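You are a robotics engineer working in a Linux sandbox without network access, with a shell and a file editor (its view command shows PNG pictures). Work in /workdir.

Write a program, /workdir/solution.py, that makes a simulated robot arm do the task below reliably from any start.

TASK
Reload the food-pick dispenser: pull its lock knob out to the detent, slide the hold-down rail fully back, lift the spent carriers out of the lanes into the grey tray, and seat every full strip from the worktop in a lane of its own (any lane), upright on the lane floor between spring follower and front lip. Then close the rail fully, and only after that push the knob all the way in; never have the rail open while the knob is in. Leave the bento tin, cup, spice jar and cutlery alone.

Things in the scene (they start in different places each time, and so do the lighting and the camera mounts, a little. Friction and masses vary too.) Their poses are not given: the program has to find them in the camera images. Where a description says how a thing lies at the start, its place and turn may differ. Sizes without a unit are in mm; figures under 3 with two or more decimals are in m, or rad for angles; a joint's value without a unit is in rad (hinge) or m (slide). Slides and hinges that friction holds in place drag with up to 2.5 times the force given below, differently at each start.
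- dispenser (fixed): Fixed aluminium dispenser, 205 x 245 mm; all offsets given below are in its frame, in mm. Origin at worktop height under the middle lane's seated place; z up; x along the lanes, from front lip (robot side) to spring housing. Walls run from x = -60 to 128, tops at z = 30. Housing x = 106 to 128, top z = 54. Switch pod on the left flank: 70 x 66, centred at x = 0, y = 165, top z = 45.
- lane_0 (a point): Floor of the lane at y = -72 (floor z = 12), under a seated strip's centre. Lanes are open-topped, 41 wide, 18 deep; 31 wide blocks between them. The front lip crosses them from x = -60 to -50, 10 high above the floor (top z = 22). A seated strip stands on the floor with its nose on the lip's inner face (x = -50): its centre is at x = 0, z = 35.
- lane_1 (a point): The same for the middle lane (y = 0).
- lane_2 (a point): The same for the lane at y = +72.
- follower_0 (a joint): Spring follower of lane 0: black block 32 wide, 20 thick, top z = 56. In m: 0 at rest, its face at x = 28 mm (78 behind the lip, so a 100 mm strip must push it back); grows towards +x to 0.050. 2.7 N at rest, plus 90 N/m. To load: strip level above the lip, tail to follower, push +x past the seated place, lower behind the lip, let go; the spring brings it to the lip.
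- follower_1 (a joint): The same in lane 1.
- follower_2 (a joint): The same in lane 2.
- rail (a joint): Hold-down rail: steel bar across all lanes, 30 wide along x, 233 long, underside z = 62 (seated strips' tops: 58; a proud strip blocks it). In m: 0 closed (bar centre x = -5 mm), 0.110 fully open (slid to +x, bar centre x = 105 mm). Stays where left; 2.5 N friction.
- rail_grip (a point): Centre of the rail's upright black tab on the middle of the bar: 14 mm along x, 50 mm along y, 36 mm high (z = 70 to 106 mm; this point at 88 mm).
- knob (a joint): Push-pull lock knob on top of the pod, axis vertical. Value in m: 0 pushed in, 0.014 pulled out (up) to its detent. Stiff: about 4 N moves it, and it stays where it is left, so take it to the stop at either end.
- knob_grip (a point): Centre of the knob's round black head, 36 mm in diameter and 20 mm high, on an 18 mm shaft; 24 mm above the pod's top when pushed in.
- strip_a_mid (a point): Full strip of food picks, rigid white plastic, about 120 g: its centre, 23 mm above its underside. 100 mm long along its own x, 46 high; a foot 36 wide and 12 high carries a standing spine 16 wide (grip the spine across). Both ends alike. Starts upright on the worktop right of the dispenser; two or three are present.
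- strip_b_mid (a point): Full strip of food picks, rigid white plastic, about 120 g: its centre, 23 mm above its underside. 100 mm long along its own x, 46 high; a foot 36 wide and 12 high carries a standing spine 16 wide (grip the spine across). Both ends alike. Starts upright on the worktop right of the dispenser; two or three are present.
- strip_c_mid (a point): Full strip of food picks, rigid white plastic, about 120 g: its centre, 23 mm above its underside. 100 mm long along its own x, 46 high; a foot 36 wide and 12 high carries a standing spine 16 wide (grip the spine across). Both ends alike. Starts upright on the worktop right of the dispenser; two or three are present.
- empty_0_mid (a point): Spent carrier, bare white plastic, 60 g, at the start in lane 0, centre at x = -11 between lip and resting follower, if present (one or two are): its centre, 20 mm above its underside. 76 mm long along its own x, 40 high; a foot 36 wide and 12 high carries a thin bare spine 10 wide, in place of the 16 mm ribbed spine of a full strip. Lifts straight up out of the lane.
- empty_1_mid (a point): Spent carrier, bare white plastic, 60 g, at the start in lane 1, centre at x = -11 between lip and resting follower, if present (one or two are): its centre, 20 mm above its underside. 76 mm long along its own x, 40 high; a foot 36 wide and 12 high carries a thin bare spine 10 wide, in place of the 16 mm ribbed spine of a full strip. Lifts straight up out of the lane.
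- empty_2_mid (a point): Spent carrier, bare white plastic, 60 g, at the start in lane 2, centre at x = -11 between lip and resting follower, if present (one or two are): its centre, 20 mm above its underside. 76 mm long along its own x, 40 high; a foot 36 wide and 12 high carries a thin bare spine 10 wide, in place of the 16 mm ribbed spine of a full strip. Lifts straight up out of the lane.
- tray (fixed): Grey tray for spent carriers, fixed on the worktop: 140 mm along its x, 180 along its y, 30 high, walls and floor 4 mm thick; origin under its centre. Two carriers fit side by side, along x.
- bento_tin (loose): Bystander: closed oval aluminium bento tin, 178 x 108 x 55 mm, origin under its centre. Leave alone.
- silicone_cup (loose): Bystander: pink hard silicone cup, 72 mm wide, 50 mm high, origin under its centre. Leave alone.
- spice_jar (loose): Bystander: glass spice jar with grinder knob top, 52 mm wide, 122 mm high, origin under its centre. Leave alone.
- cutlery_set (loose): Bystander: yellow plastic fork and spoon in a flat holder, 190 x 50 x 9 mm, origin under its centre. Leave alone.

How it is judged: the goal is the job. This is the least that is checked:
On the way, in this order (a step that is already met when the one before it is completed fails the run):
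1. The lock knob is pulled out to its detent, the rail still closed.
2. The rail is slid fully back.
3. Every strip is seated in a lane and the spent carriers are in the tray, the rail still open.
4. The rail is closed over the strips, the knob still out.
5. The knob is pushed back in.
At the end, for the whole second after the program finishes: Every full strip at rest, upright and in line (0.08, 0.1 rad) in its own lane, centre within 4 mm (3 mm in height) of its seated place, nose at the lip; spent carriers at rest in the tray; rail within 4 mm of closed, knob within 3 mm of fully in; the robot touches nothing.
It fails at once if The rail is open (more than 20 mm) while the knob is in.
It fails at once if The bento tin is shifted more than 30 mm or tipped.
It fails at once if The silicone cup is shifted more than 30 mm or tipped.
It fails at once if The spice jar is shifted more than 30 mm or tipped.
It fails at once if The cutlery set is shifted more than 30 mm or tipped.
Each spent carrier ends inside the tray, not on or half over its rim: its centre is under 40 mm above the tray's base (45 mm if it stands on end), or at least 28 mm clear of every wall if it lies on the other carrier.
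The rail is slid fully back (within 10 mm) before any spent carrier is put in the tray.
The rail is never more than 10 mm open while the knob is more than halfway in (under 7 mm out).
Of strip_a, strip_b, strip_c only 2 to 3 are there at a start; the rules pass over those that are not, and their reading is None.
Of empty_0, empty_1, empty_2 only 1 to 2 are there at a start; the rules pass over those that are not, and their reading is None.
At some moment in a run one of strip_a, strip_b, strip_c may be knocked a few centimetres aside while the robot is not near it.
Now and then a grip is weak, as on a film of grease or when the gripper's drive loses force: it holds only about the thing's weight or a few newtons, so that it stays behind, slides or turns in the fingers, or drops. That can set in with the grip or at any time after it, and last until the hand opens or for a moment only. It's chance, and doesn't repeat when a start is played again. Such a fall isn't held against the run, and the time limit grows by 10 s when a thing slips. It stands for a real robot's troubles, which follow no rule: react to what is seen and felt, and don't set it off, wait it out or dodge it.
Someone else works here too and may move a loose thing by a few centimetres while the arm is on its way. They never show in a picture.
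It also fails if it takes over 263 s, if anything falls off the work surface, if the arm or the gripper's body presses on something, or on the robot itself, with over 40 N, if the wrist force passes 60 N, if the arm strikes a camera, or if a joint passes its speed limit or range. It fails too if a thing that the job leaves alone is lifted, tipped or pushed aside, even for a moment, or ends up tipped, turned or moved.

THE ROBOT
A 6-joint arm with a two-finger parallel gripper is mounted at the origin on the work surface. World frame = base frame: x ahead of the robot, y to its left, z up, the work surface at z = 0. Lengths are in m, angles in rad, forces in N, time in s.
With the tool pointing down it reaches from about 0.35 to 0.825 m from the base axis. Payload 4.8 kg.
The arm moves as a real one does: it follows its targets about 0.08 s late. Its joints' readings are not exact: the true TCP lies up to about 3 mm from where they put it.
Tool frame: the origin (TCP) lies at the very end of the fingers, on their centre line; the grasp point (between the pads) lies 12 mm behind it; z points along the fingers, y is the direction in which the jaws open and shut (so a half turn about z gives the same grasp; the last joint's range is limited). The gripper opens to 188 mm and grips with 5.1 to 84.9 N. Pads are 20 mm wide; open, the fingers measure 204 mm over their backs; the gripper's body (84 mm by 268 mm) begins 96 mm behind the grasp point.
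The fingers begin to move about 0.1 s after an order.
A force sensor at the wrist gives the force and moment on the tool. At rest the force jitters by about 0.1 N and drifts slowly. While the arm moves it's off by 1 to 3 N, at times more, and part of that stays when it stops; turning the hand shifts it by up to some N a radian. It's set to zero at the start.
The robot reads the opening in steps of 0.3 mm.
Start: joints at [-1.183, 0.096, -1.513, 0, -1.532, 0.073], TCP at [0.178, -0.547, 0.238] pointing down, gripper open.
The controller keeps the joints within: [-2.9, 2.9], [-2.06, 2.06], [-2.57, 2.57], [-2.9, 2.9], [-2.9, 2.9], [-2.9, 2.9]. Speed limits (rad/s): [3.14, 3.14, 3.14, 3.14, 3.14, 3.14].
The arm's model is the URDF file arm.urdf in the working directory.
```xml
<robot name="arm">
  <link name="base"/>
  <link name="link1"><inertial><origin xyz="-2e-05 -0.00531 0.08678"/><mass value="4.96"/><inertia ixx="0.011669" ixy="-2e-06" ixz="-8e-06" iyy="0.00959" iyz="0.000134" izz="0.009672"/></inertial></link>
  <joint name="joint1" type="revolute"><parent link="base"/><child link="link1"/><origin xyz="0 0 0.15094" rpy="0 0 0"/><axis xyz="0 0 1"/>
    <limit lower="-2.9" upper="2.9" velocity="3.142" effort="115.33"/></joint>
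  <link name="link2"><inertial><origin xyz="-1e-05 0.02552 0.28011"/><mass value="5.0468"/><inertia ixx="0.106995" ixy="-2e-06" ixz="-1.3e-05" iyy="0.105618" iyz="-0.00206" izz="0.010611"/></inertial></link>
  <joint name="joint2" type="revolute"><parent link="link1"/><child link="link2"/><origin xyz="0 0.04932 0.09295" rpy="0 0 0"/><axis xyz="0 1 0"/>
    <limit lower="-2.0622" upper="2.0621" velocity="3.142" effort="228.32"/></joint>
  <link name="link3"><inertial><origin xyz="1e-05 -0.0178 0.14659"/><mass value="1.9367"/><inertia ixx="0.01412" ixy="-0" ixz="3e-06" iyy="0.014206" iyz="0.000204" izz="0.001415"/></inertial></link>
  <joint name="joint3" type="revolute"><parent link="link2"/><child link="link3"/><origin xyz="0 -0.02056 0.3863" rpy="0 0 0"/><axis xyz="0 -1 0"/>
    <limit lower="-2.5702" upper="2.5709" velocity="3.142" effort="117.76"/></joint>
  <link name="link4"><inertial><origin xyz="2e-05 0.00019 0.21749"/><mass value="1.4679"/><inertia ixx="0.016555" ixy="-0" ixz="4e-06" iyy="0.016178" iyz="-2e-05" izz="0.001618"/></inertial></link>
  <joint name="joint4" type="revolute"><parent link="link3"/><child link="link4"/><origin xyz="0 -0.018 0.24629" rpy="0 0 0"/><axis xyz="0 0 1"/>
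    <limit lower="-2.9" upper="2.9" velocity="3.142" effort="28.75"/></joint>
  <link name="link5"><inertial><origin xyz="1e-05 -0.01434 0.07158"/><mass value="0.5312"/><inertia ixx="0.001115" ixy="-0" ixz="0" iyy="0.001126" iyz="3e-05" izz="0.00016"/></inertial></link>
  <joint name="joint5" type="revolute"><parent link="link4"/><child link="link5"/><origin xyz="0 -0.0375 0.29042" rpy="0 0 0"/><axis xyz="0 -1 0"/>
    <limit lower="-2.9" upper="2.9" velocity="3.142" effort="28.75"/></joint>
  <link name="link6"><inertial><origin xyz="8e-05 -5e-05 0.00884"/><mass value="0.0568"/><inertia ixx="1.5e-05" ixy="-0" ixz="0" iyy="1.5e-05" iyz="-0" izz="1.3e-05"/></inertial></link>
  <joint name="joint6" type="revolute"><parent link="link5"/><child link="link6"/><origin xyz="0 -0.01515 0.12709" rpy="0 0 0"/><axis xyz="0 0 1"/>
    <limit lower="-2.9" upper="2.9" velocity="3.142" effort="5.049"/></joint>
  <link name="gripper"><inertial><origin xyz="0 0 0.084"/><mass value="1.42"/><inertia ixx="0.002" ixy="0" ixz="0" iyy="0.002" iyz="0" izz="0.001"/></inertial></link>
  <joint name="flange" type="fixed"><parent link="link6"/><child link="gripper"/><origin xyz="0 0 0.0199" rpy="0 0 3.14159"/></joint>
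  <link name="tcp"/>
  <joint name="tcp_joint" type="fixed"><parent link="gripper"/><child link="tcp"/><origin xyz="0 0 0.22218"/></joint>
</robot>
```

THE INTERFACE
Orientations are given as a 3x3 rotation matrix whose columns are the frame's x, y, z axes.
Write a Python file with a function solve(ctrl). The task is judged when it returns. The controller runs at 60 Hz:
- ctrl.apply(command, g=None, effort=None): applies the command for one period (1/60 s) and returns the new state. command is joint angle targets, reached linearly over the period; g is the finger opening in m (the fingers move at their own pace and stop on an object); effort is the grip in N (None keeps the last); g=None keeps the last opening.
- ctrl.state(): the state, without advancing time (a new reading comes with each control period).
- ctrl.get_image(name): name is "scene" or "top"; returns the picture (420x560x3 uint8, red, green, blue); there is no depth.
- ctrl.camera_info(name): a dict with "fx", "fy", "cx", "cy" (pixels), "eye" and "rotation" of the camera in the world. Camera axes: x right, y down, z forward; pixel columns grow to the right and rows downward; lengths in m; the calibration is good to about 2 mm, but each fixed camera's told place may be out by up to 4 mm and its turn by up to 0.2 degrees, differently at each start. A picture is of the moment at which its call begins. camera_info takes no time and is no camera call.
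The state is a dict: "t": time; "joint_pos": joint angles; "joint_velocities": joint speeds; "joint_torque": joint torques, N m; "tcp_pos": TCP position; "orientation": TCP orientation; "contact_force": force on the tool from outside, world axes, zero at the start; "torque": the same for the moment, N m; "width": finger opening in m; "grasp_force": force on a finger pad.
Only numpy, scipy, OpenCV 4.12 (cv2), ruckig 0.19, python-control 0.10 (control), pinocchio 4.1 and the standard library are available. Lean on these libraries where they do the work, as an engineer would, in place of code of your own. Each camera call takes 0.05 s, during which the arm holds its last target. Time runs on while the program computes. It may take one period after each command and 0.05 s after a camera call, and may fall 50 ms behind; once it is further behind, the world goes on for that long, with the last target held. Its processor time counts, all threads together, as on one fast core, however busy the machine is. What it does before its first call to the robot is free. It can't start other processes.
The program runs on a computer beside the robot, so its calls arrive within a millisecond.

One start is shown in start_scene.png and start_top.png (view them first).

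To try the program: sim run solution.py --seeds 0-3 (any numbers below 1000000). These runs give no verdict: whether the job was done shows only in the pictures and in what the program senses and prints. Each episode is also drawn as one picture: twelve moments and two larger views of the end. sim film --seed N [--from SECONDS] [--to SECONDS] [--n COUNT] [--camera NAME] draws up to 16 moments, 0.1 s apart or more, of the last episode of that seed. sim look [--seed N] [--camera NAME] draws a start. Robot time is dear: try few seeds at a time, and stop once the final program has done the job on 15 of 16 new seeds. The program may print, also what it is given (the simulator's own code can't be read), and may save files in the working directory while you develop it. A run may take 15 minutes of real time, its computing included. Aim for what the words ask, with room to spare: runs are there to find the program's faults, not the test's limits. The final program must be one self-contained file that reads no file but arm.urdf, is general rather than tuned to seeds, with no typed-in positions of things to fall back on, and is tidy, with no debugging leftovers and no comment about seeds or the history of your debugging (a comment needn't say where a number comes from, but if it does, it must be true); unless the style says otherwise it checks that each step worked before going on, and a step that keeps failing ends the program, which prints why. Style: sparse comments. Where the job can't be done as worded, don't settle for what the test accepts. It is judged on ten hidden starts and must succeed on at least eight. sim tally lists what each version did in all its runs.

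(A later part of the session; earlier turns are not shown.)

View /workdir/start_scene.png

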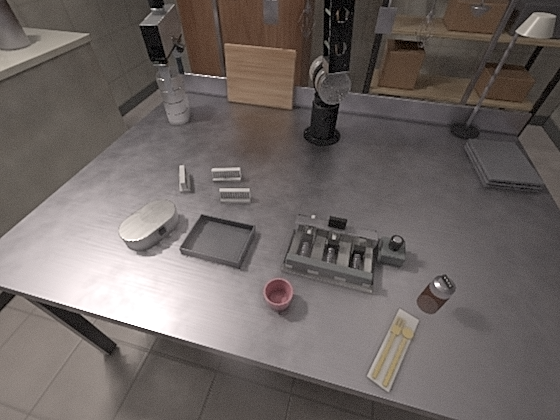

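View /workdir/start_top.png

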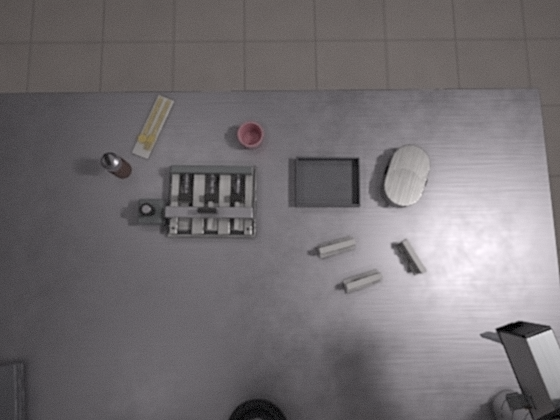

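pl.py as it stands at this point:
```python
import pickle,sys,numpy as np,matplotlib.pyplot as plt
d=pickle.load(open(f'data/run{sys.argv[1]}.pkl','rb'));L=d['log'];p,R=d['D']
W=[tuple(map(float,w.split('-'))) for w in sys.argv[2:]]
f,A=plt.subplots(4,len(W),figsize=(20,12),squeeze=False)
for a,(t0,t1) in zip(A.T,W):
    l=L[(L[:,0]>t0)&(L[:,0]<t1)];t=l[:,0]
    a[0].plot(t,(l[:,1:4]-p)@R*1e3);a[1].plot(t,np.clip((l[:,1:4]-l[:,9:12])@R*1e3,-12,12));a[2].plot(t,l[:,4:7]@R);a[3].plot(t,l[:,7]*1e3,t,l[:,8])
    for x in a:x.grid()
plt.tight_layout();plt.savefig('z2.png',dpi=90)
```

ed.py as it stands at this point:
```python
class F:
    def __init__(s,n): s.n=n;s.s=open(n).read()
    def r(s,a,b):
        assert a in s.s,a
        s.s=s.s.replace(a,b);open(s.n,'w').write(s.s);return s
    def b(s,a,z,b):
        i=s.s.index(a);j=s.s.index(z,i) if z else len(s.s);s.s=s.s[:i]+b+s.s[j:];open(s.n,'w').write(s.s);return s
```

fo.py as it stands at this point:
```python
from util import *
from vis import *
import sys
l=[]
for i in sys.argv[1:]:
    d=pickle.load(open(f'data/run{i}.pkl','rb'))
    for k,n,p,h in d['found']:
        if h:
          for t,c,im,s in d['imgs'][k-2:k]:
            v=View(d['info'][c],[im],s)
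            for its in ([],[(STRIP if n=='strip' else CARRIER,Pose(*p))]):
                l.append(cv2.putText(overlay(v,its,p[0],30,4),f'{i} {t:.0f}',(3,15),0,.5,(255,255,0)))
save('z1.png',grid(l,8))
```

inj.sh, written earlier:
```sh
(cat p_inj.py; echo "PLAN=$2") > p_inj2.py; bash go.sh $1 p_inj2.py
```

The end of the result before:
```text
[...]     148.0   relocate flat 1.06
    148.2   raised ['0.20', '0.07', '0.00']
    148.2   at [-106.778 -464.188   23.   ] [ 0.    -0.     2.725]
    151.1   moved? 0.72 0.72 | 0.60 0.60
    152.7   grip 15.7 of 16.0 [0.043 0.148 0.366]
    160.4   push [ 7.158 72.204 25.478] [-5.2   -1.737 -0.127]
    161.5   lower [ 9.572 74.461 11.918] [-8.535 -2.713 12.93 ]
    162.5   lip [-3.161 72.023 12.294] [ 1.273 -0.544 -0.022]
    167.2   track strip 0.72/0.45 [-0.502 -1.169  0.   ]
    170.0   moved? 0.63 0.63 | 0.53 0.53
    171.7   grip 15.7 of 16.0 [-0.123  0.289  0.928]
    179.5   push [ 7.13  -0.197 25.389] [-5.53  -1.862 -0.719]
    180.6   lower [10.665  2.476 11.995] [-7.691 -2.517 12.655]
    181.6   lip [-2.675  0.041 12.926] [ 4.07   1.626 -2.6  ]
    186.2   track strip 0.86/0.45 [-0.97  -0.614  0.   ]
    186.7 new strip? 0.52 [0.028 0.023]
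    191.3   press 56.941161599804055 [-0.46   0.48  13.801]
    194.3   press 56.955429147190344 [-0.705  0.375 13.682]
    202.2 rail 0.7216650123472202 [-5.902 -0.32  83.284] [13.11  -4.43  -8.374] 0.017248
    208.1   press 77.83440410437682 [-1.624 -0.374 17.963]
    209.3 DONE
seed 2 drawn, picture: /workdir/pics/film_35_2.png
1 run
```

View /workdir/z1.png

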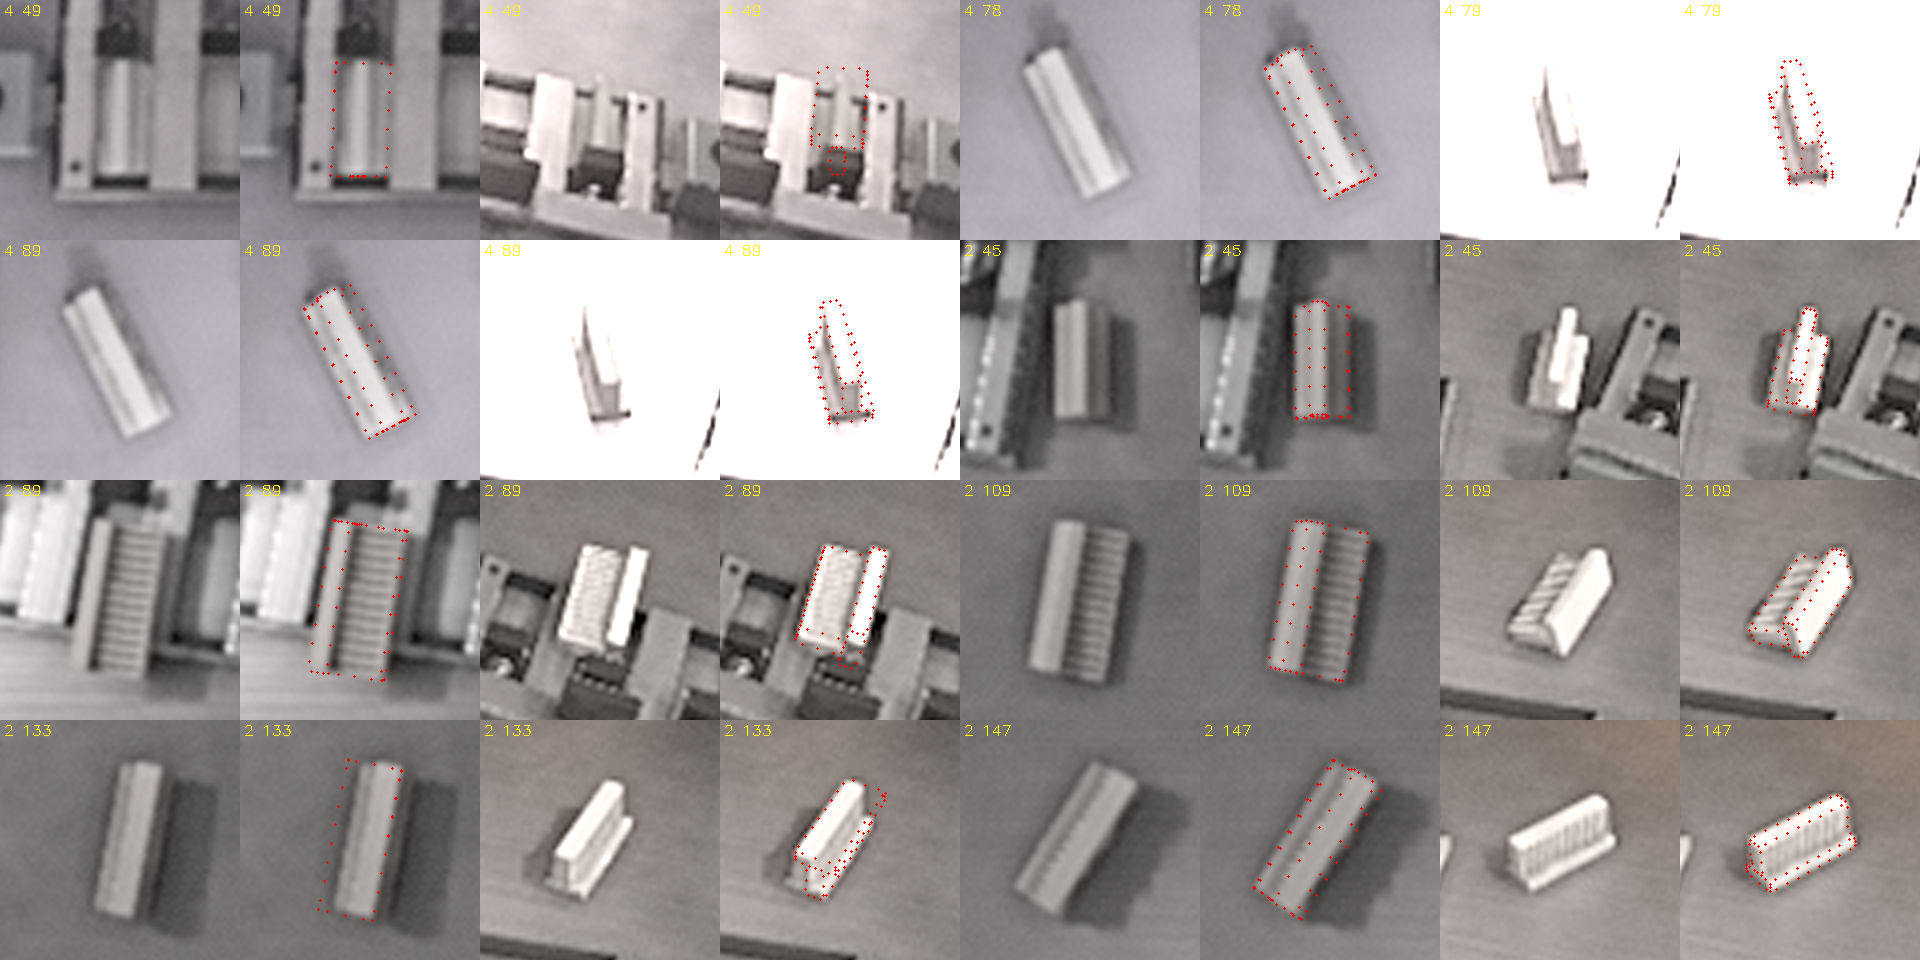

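```bash
cd /workdir; python3 pl.py 4 83.5-86 93.5-97 99-105 14-18; cp z2.png z3.png; python3 pl.py 2 56-60.5 119-130 157-164; grep -n "seed 4: ran" -A2 all.log
```

View /workdir/z3.png

View /workdir/z2.png

```text
236:seed 4: ran (151.22 s, 6.42 s of it while the program computed)
237-  peaks (forces smoothed over 0.04 s; joint_speed as a share of its limit): {'wrist_N': 22.63, 'joint_speed': 0.68}
238-  printed:
```

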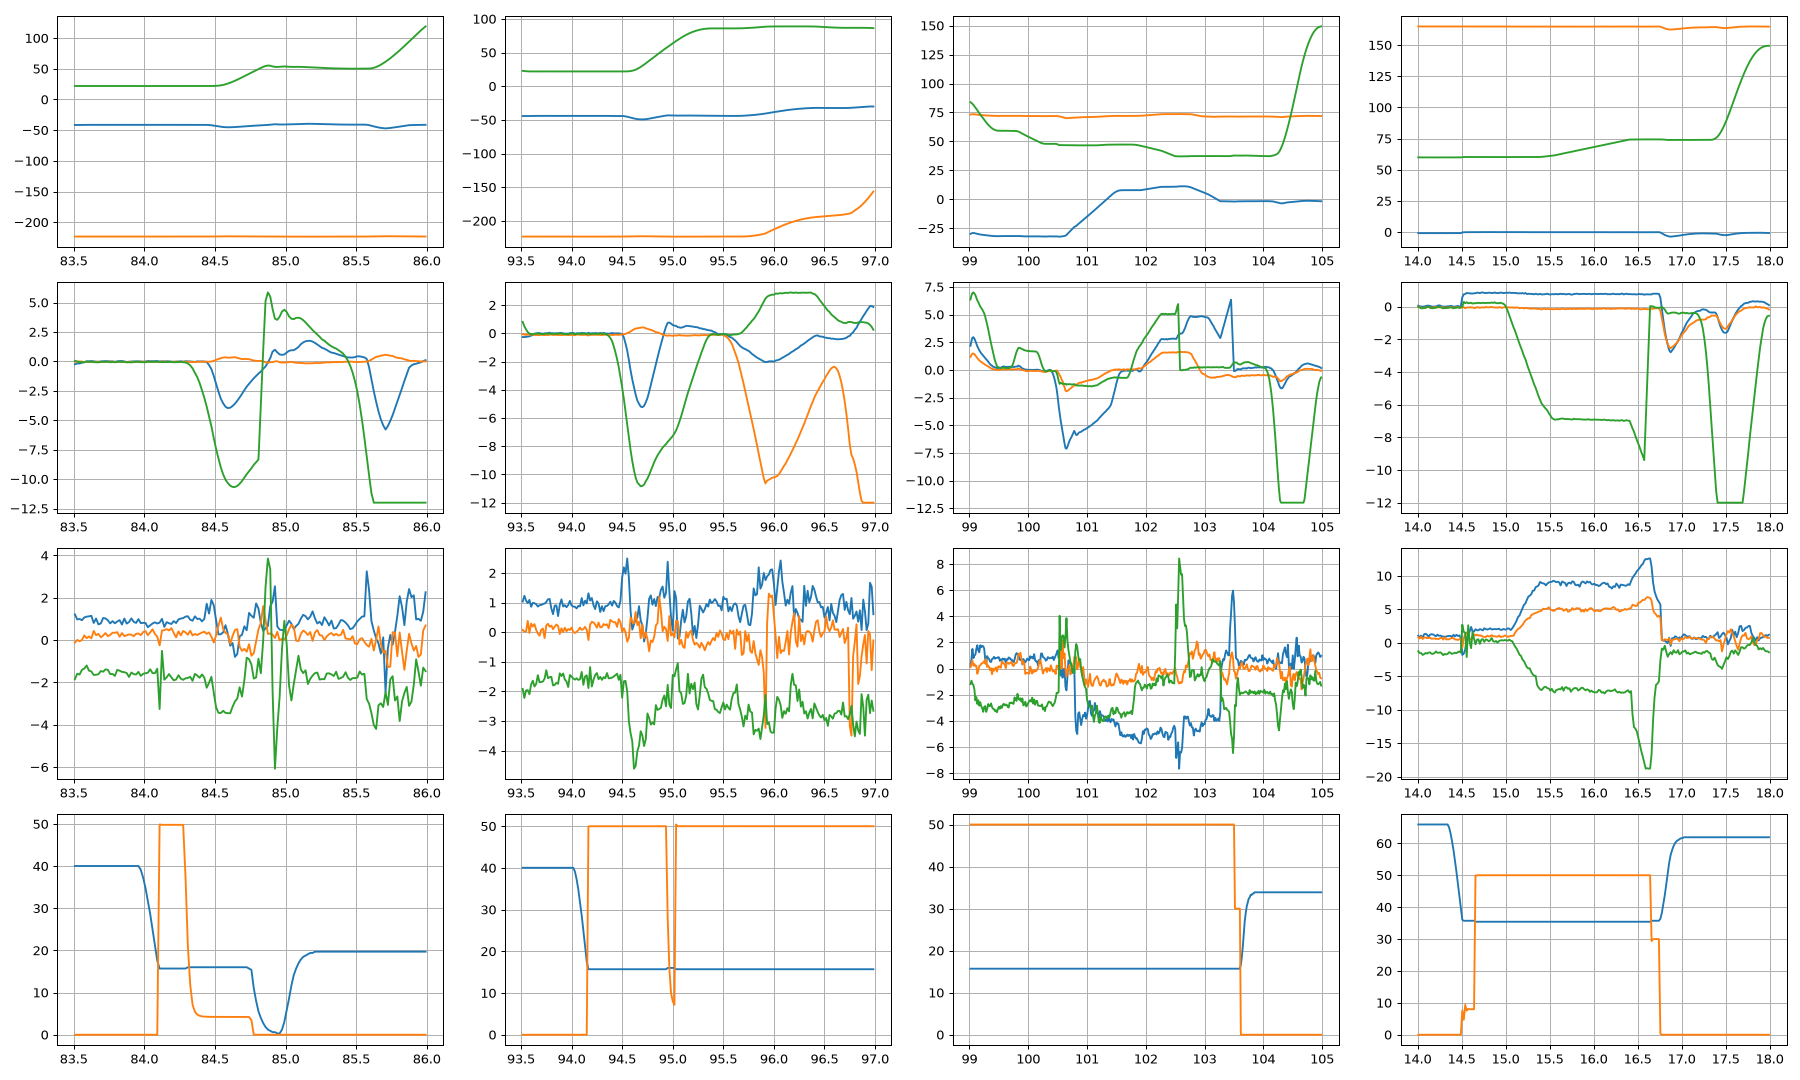

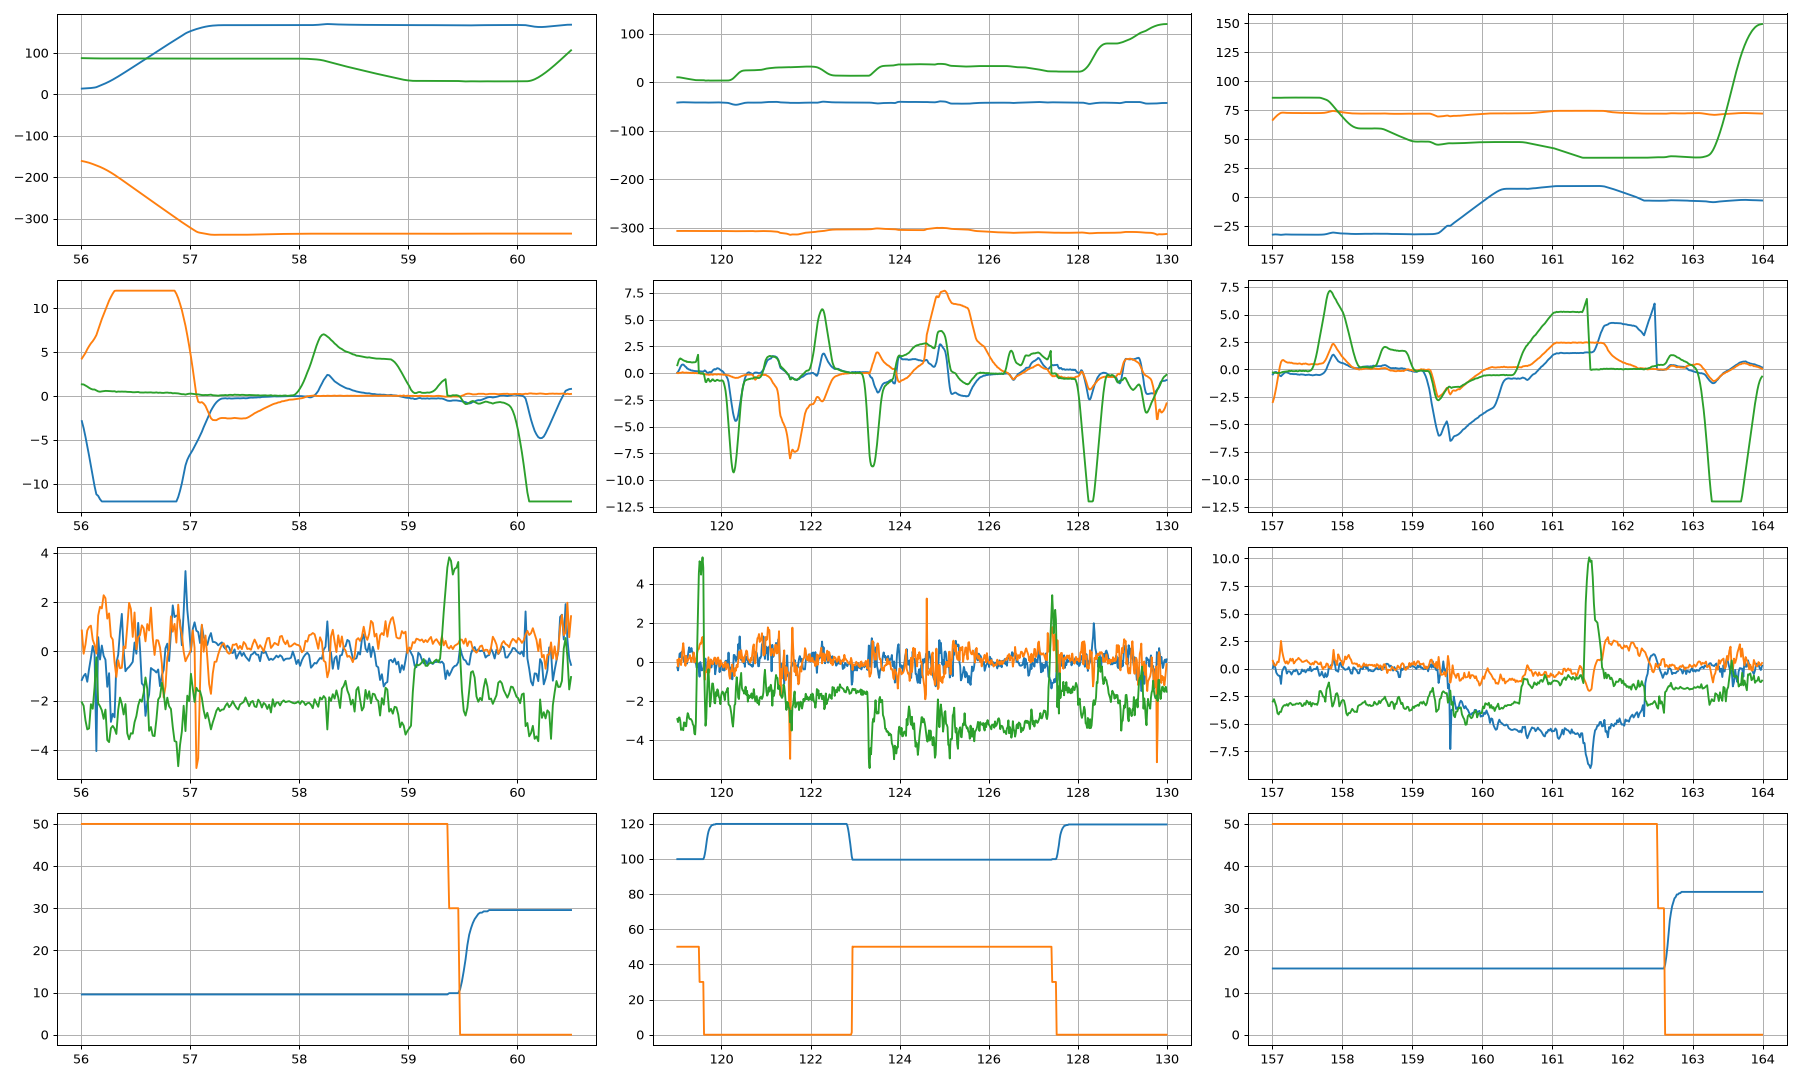

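```bash
cd /workdir; python3 - <<'E'
from ed import F
v=F('p_vis.py')
v.r('''    def hides(''','''    def weight(self, pose):
        return 1

    def hides(''')
v.r('''height - 12)
''','''height - 12)

    def weight(self, pose):
        """An overturned part shows few edges and would otherwise match too easily."""
        return np.interp(abs(pose.roll), (0.5, 1.9, 2.7), (1, 0.95, 0.75))
''')
v.r("return total / len(views)","return total * shape.weight(pose) / len(views)")
j=F('p_job.py')
j.b('    def find_strips','        if len(self.of(STRIP)) < 2','''    def spot_strip(self, known):
        """The best upright strip on the worktop right of the dispenser, leaving out what is known."""
        top, side = self.views
        z = STRIP.height / 2
        cells = ((GRID[..., 1] < self.dispenser.p[1]) & (RADIUS < 0.825) & (clearance(GROUND, known) > 18 * MM)
                 & (np.minimum(top.clutter(z), side.clutter(z)) > 0.38) & ~top.colourful()
                 & (blur(top.contrast(z) + side.contrast(z), 5) > 0.06))
        return best(search([top.masked(1 - top.silhouette(known)), side], STRIP, cells, [0], [0], known))

    def find_strips(self):
        while len(self.of(STRIP)) < len(LANES):
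            score, pose = self.spot_strip(self.fixtures() + self.others())
            dbg('new strip? %.2f' % score)
            if score < SEEN:
                break
            self.things.append(Thing(STRIP, pose, self.views, 0.88 * score))
''')
j.r('''        part, others = thing.part, self.others(thing)
''','''        part, others = thing.part, self.others(thing)
        if not thing.handled:
            match = self.spot_strip(cover)
            dbg('  respotted %.2f' % match.score, match.pose and (match.pose.p - thing.pose.p) * 1e3)
            if match.score > SEEN:
                return match.pose
''')
j.r('''        return GROUND.reshape(-1, 3)[np.where((RADIUS > 0.37) & (RADIUS < 0.6) & (GRID[..., 0] > 0.28), room, -1).argmax()]''',
'''        usable = (RADIUS > 0.37) & (RADIUS < 0.6) & (GRID[..., 0] > 0.28) & (GRID[..., 1] < self.dispenser.p[1])
        return GROUND[usable][room[usable].argmax()]''')
j.b('    def enter_lane','    def seat(','''    def enter_lane(self, lane):
        """Lowers the held strip between the lane's walls, short of the follower and just above the lip.

        Returns how far it has sunk in the fingers.
        """
        arm = self.arm
        for offset, last in ((0, False), (-2.5, False), (2.5, False), (0, True)):
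            arm.rise(GRIP_Z + 37 * MM)
            arm.move(self.at(-32, lane / MM + offset, arm.p[2] / MM), self.facing(), CARRY)
            arm.tare()
            if not arm.touch(-Z, arm.p[2] - GRIP_Z - 37 * MM, 4, SLOW):
                arm.settle()
                if not arm.touch(-Z, 10 * MM, 3, 0.025):
                    return 0
            underside = arm.tcp[2] - GRIP_Z
            dbg('  enter hit', underside * 1e3)
            if last or abs(underside - WALL_TOP) > 1.2 * MM:
                break
        if underside - LIP_TOP > 14 * MM:
            raise Mishap("it has shifted too far in the fingers")
        arm.rise(arm.p[2] + 4 * MM)
        return underside - LIP_TOP

''')
j.r('LANE_FLOOR, TRAY_FLOOR = mm(12, 4)','LANE_FLOOR, LIP_TOP, WALL_TOP, TRAY_FLOOR = mm(12, 22, 30, 4)')
j.r('        self.enter_lane(lane)','        sunk = self.enter_lane(lane)').r('abs(z - GRIP_Z - LANE_FLOOR) > 5 * MM','abs(z - GRIP_Z - sunk - LANE_FLOOR) > 6 * MM').r('arm.touch(-Z, 24 * MM, 7, 0.02)','arm.touch(-Z, 26 * MM, 7, 0.02)').r("the strip was not felt","it was not felt")
j.r('''        thing.pose, thing.needed = slot, CONFIRMED''','''        thing.pose = slot
        if abs(lie.roll) < 0.1:
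            thing.needed = SEEN''')
j.r("White carriers hardly show against the lane floors, so the fingers feel for them.","The fingers feel in each lane: a white carrier shows poorly against the lane's floor.")
j.r("if thing.needed == CONFIRMED or","if thing.needed in (SEEN, CONFIRMED) or")
d=F('p_dev.py')
d.r("*st['torque'])); return st","""*st['torque']))
        w = bool(s.job.arm.held) and 0 < st['grasp_force'] < 30
        if w != getattr(s, 'w', False): dbg('WEAK' if w else 'weak ends', s.job.scene.dispenser.local(st['tcp_pos']) * 1e3)
        s.w = w
        return st""")
E
(bash inj.sh 5 2; bash inj.sh 6 3; bash inj.sh 17 1; bash inj.sh 7 0) | grep -v -e correct -e 'moved?' -e drawn; python3 fo.py 5 6 17 7
```

View /workdir/z1.png

```text
seed 5: ran (178.42 s, 11.78 s of it while the program computed)
  peaks : {'wrist_N': 19.9, 'joint_speed': 0.66}; upsets: ['strip_c knocked at 54.2 s']
  printed:
    6.1   press 104.95104174272976 [-0.039  0.122  5.56 ]
    17.0 knob 14.14288800998078 [  2.533   3.084 -17.523]
    24.8 rail 110.64173061835932 [107.266  -0.461  82.989] [-13.088   2.498   7.149] 0.017248
    29.9 new strip? 1.04
    30.5 new strip? 1.04
    31.0 new strip? 1.02
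    36.2   grip 9.9 of 10.0 [ 0.19  -0.006  0.051]
    38.8 INJECT [  30.77  -216.15    86.275]
    39.5 carrier: it fell from the fingers
    43.5   track carrier 0.24/inf [-3.433  3.416  0.   ]
    43.8   relocate flat 0.33
    47.7   raised ['0.82', '0.69', '1.05']
    47.7   at [  83.562 -262.344   38.73 ] [-0.009  0.499  0.138]
    52.7   grip 9.5 of 10.0 [-0.042 -0.084 -0.22 ]
    57.4   set down 2.8729849148078217
    61.6   track carrier 0.91/0.55 [2.347 0.817 0.   ]
    61.6   track strip 0.14/0.92 [-1.097 -7.051  0.   ]
    62.1   respotted 1.05 [ 14.659 -38.874   0.   ]
    67.6   grip 0.3 of 10.0 [0.013 0.089 0.167]
    71.6   grip 0.3 of 10.0 [ 0.044 -0.104 -0.348]
    80.7   grip 15.7 of 16.0 [ 0.168 -0.087  0.125]
    87.4 INJECT [-13.615  71.193  47.784]
    87.5 WEAK [-6.636 71.909 48.516]
    87.6 weak ends [-2.95  72.503 49.876]
    87.6 WEAK [-0.157 72.954 50.235]
    87.6 weak ends [ 0.625 73.112 50.206]
    88.0 strip: it fell from the fingers
    92.7   track strip 0.04/inf [ 1.147 -1.608  0.   ]
    93.3   relocate flat 0.62
    96.4   raised ['0.66', '0.48', '0.80']
    96.4   at [-98.267  73.298  38.171] [ 0.029 -0.235  0.003]
    102.0   grip 15.7 of 16.0 [-0.23  -0.152 -0.113]
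    107.6   push [ 7.053 72.391 26.521] [-4.807  0.936 -0.894]
    108.6   lower [ 9.826 73.485 14.91 ] [-6.049 -0.492  9.782]
    109.3   lip [ 2.899 70.139 16.129] [3.781 0.93  1.445]
    114.0   track strip 0.76/0.45 [-2.183 -1.796  0.   ]
    118.9   grip 15.7 of 16.0 [-0.071 -0.095 -0.26 ]
    126.5   push [ 7.28  -0.061 26.566] [-5.203 -0.492 -1.144]
    127.7   lower [10.171  1.42  11.854] [-8.579 -1.046 11.754]
    128.6   lip [-1.142 -1.162 12.766] [ 4.927  1.265 -2.384]
    133.2   track strip 0.77/0.45 [-1.059 -1.536  0.   ]
    137.7   grip 15.7 of 16.0 [ 0.113 -0.127  1.256]
    145.0   push [  7.375 -71.867  26.575] [-5.267 -0.711 -1.37 ]
    146.2   lower [ 10.404 -70.779  11.984] [-7.982 -0.613 10.014]
    147.1   lip [ -0.654 -73.15   12.976] [ 4.634  0.634 -2.883]
    151.5   track strip 0.73/0.45 [-2.231 -1.944  0.   ]
    156.2   press 56.94692305173283 [-0.203  0.111 14.002]
    159.1   press 56.92629301264465 [-0.548  0.233 13.576]
    162.1   press 56.916702460942574 [-0.209  0.386 13.572]
    170.0 rail 0.6666843729533972 [-5.957  0.031 83.434] [13.79   0.591 -8.287] 0.017248
    175.9   press 77.85526415919456 [-1.712  0.161 17.995]
    177.1 DONE
1 run
seed 6: ran (215.24 s, 12.64 s of it while the program computed)
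  peaks : {'wrist_N': 22.92, 'joint_speed': 0.69}; upsets: ['strip_a knocked at 19.1 s']
  printed:
    5.8   press 104.9870898110793 [-0.274  0.469  6.254]
    16.7 knob 14.120207792693476 [ 12.847   6.496 -17.136]
    24.4 rail 110.08517926737174 [106.709   0.259  83.051] [-13.786   1.194   4.903] 0.017248
    29.1 new strip? 1.09
    29.5 new strip? 0.81
    29.8 new strip? 0.71
    34.9   grip 0.3 of 10.0 [-0.101  0.148 -0.036]
    38.4   grip 9.9 of 10.0 [ 0.019  0.139 -0.183]
    39.7 INJECT [-8.483 -8.758 88.609]
    39.9 WEAK [ -8.752 -36.568  88.411]
    39.9 weak ends [ -8.705 -40.251  88.435]
    40.3 carrier: it fell from the fingers
    44.2   track carrier 0.17/inf [4.575 3.595 0.   ]
    44.5   relocate flat 0.26
    47.7   raised ['0.59', '0.53', '0.66']
    47.7   at [ -7.189 -40.502  49.155] [ 0.026 -0.029  0.129]
    52.6   grip 9.9 of 10.0 [ 0.07  -0.173 -0.368]
    58.8   set down -0.10948451183042177
    62.8   track carrier 0.83/0.55 [0.826 0.503 0.   ]
    68.1   grip 9.9 of 10.0 [0.178 0.167 0.439]
    74.5   set down -0.12968590931584922
    78.6   track carrier 0.85/0.55 [1.222 0.596 0.   ]
    84.2   grip 15.7 of 16.0 [0.075 0.193 0.097]
    87.3 INJECT [ -30.866 -147.571   85.853]
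    87.6 WEAK [-29.945 -89.281  86.026]
    87.6 weak ends [-29.859 -80.905  86.024]
    88.0 strip: it fell from the fingers
    92.2   track strip 0.06/inf [-4.187  4.83   0.   ]
    92.5   relocate flat 0.35
    96.1   raised ['0.50', '0.41', '0.82']
    96.1   at [-29.068 -43.661  39.588] [ 1.547 -0.023  3.041]
    101.1   grip 45.6 of 46.6 [-0.148 -0.044 -0.069]
    102.6   restage [ 0.36  -0.207  0.   ] 1.5472293190193094 False
    107.9   set down -0.4173174777198224
    111.7   track strip 0.40/inf [0.708 2.336 0.   ]
    112.2   relocate flat 0.76
    112.3   raised ['0.25', '0.23', '0.00']
    112.3   at [ -66.514 -299.207   14.165] [ 1.857 -0.     2.673]
    117.2   grip 15.7 of 16.0 [-0.067 -0.064  0.108]
    124.3   push [ 7.226 71.841 26.627] [-5.386 -0.941 -1.083]
    125.5   lower [11.855 74.275 11.917] [-7.629 -0.886 12.08 ]
    126.4   lip [ 0.106 72.086 13.428] [ 5.133  1.435 -3.136]
    130.9   track strip 0.74/0.45 [-1.068  0.162  0.   ]
    135.7   grip 99.8 of 100.0 [-0.137  0.022  0.003]
    136.8   restage [ 0.342 -0.204  0.   ] 1.8568477685122147 True
    139.7   set down -0.12556579262456258
    147.5   set down 0.7685907590332386
    152.9   track strip 0.48/inf [-1.229 -2.26   0.   ]
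    153.5   relocate flat 0.66
    154.0   raised ['0.24', '0.21', '0.00']
    154.0   at [ -88.182 -306.116   23.   ] [ 0.   -0.    2.65]
    158.6   grip 15.7 of 16.0 [ 0.135 -0.134  0.38 ]
    165.4   push [ 7.274 -0.096 26.675] [-4.893 -0.627 -1.028]
    166.5   lower [12.038  1.663 11.914] [-8.279 -0.156 12.814]
    167.5   lip [-0.13  -0.104 13.668] [ 5.283  0.441 -2.062]
    171.8   track strip 0.71/0.45 [-1.277 -0.96   0.   ]
    176.3   grip 15.7 of 16.0 [ 0.12   0.007 -0.187]
    183.3   push [  7.289 -72.105  26.671] [-5.57  -0.397 -1.212]
    184.5   lower [ 12.287 -71.124  11.913] [-7.805 -0.024 12.871]
    185.5   lip [ -0.418 -72.726  13.882] [ 5.275 -0.275 -1.933]
    189.6   track strip 0.70/0.45 [-0.585 -1.917  0.   ]
    193.9   press 56.97839672482139 [-0.051  0.409 14.119]
    196.5   press 56.95623765275604 [-0.097  0.726 14.464]
    199.1   press 56.984927252642834 [-0.991  1.529 13.937]
    206.8 rail 0.07198688093516553 [-6.552  0.088 83.261] [12.985 -0.398 -9.794] 0.017248
    212.7   press 77.85578004386758 [-1.824 -0.034 18.031]
    213.9 DONE
1 run
seed 17: ran (164.67 s, 14.08 s of it while the program computed)
  peaks : {'wrist_N': 20.25, 'joint_speed': 0.69}; upsets: ['strip_c knocked at 38.8 s']
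  printed:
    5.7   press 104.95195540248986 [-0.426  0.424  6.45 ]
    16.5 knob 14.24235832916136 [  9.763   3.47  -16.95 ]
    24.3 rail 110.14048622999036 [106.764   0.381  83.085] [-13.434  -0.268   3.859] 0.017248
    28.9 new strip? 1.14
    29.3 new strip? 1.03
    29.6 new strip? 0.43
    34.6   grip 0.3 of 10.0 [-0.198 -0.002 -0.206]
    38.1   grip 9.9 of 10.0 [0.011 0.094 0.151]
    39.9 INJECT [ -9.818 -97.519  88.556]
    40.5 carrier: it fell from the fingers
    44.2   track strip 0.26/1.00 [1.415 3.489 0.   ]
    44.6   respotted 1.06 [-56.795  12.757   0.   ]
    44.6   track carrier 0.26/inf [-0.76   2.003  0.   ]
    45.2   relocate flat 0.84
    49.0   raised ['0.77', '0.51', '0.85']
    49.0   at [ -29.982 -144.094   20.   ] [ 0.    -0.     0.015]
    54.0   grip 9.9 of 10.0 [-0.034  0.277 -0.445]
    59.3   set down -0.16126356005391126
    63.2   track carrier 0.86/0.55 [-0.187  1.17   0.   ]
    68.5   grip 9.9 of 10.0 [ 0.174  0.155 -0.2  ]
    74.1   set down -0.09184314583955341
    78.1   track carrier 0.95/0.55 [-0.389  1.205  0.   ]
    83.4   grip 15.7 of 16.0 [0.078 0.044 0.118]
    83.4 WEAK [ -98.917 -174.175   21.936]
    83.9 weak ends [-100.219 -173.946   45.819]
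    84.0 strip: it fell from the fingers
    87.8   track strip 1.02/inf [-0.962  0.056  0.   ]
    88.2   relocate flat 1.02
    89.8   raised ['0.65', '0.53', '1.04']
    89.8   at [ -99.785 -174.108   23.   ] [ 0.    -0.     2.702]
    94.6   grip 15.7 of 16.0 [-0.085 -0.005  0.063]
    94.8 WEAK [ -99.745 -174.225   22.013]
    94.9 weak ends [-104.015 -173.439   26.017]
    97.8 INJECT [-31.967 -18.405  85.996]
    98.4 strip: it fell from the fingers
    102.6   track strip 0.05/inf [-4.427  2.917  0.   ]
    102.9   relocate flat 0.39
    106.7   raised ['0.79', '0.43', '0.81']
    106.7   at [-24.37   29.837  51.266] [-0.004 -0.013  3.095]
    111.7   grip 15.7 of 16.0 [0.057 0.147 0.09 ]
    116.7   push [ 7.769 71.907 26.442] [-5.454 -1.259 -0.9  ]
    117.9   lower [11.06  73.076 10.455] [-6.561 -0.052 10.265]
    118.8   lip [-1.214 71.085 11.612] [ 4.671 -0.022 -1.595]
    123.2   track strip 0.84/0.45 [-1.202 -1.67   0.   ]
    127.7   grip 15.7 of 16.0 [-0.092  0.103  0.246]
    134.7   push [ 7.433 -0.026 26.666] [-5.513 -0.582 -1.424]
    135.9   lower [11.958  0.794 11.974] [-7.626 -0.246 12.224]
    136.8   lip [-0.585 -1.357 13.133] [ 4.368 -0.206 -2.907]
    141.0   track strip 0.80/0.45 [-0.41 -1.91  0.  ]
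    141.4 new strip? 0.27
    145.8   press 56.94644918011957 [ 0.178  0.771 13.849]
    148.4   press 56.92294049982147 [-0.079  0.734 14.048]
    156.3 rail 0.2256728553146018 [-6.398 -0.005 83.267] [13.432 -2.168 -9.15 ] 0.017248
    162.1   press 77.88946249076122 [-1.837  1.055 17.738]
    163.3 DONE
1 run
seed 7: ran (177.3 s, 13.07 s of it while the program computed)
  peaks : {'wrist_N': 23.17, 'joint_speed': 0.65}; upsets: ['strip_b knocked at 29.2 s']
  printed:
    6.1   press 104.95344136127605 [-0.378  0.395  5.747]
    18.5 knob 14.138337917903748 [ 12.177   7.818 -16.772]
    26.3 rail 110.52832457577547 [107.152  -0.4    82.837] [-13.462   2.887   7.038] 0.017248
    31.3 new strip? 1.10
    31.8 new strip? 1.08
    32.2 new strip? 0.90
    37.6   grip 0.3 of 10.0 [ 0.203 -0.042 -0.065]
    41.4   grip 9.9 of 10.0 [-0.154  0.069  0.422]
    41.5 WEAK [-10.846  -0.022  34.036]
    42.1 INJECT [-12.116  -1.062  76.145]
    42.2 weak ends [-11.456  -0.612  83.276]
    42.8 carrier: it fell from the fingers
    47.2   track carrier 0.67/inf [-0.921  1.457  0.   ]
    47.5   relocate flat 0.67
    49.1   raised ['0.73', '0.74']
    49.1   at [-11.161  -0.662  34.229] [0.078 0.011 3.102]
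    54.5   grip 9.5 of 10.0 [-0.218 -0.003  0.274]
    60.1   set down 2.4457202579520296
    64.1   track carrier 0.82/0.55 [-0.572  1.828  0.   ]
    69.9   grip 0.3 of 10.0 [ 0.064  0.129 -0.088]
    79.0   grip 15.7 of 16.0 [ 0.118 -0.013  0.606]
    81.5 INJECT [ -21.058 -228.194   88.471]
    82.1 strip: it fell from the fingers
    86.1   track strip 0.05/inf [-1.294  0.24   0.   ]
    86.6   relocate flat 0.85
    90.0   raised ['0.91', '0.54', '0.98']
    90.0   at [ -24.914 -189.514   28.016] [-0.029  0.068  3.154]
    95.2   grip 15.7 of 16.0 [ 0.023  0.026 -0.139]
    102.0   push [ 7.248 71.877 26.53 ] [-5.208 -0.424 -0.971]
    102.8   lower [10.301 74.074 19.336] [-7.316 -1.292  9.363]
    103.6   lip [ 0.45  70.814 19.975] [ 3.787  1.74  -1.289]
    104.1 strip: it was not felt to seat
    108.4   track strip 0.82/inf [-2.09  -1.335  0.   ]
    108.8   relocate flat 0.82
    112.6   raised ['0.84', '0.52', '0.87']
    112.6   at [-1.912 70.472 35.   ] [ 0.    -0.    -0.014]
    117.1   grip 15.7 of 16.0 [-0.033  0.147  0.22 ]
    124.7   push [ 7.099  0.059 26.454] [-5.454 -0.928 -1.03 ]
    125.9   lower [ 9.947  1.781 11.882] [-7.843 -1.681 11.612]
    126.8   lip [-1.589 -0.976 12.792] [ 5.211  1.484 -1.587]
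    131.4   track strip 0.82/0.45 [-1.153 -0.918  0.   ]
    136.2   grip 15.7 of 16.0 [-0.145  0.166  0.942]
    144.2   push [  7.512 -71.923  26.674] [-5.415 -0.707 -1.183]
    145.3   lower [ 10.58  -70.542  11.976] [-7.559 -1.107 11.543]
    146.0   lip [  2.084 -72.99   12.8  ] [ 4.062  0.427 -2.191]
    150.5   track strip 0.81/0.45 [-0.183 -1.221  0.   ]
    155.2   press 56.94817800089806 [-0.298  0.166 13.793]
    158.1   press 56.94272659317852 [-0.828  0.462 13.78 ]
    161.0   press 56.92989575595541 [-0.64   0.939 13.932]
    168.9 rail 0.4927664709464402 [-6.131 -0.084 83.317] [13.958 -0.662 -8.464] 0.017248
    174.8   press 77.86199413198302 [-1.386 -0.388 17.354]
    175.9 DONE
1 run
```

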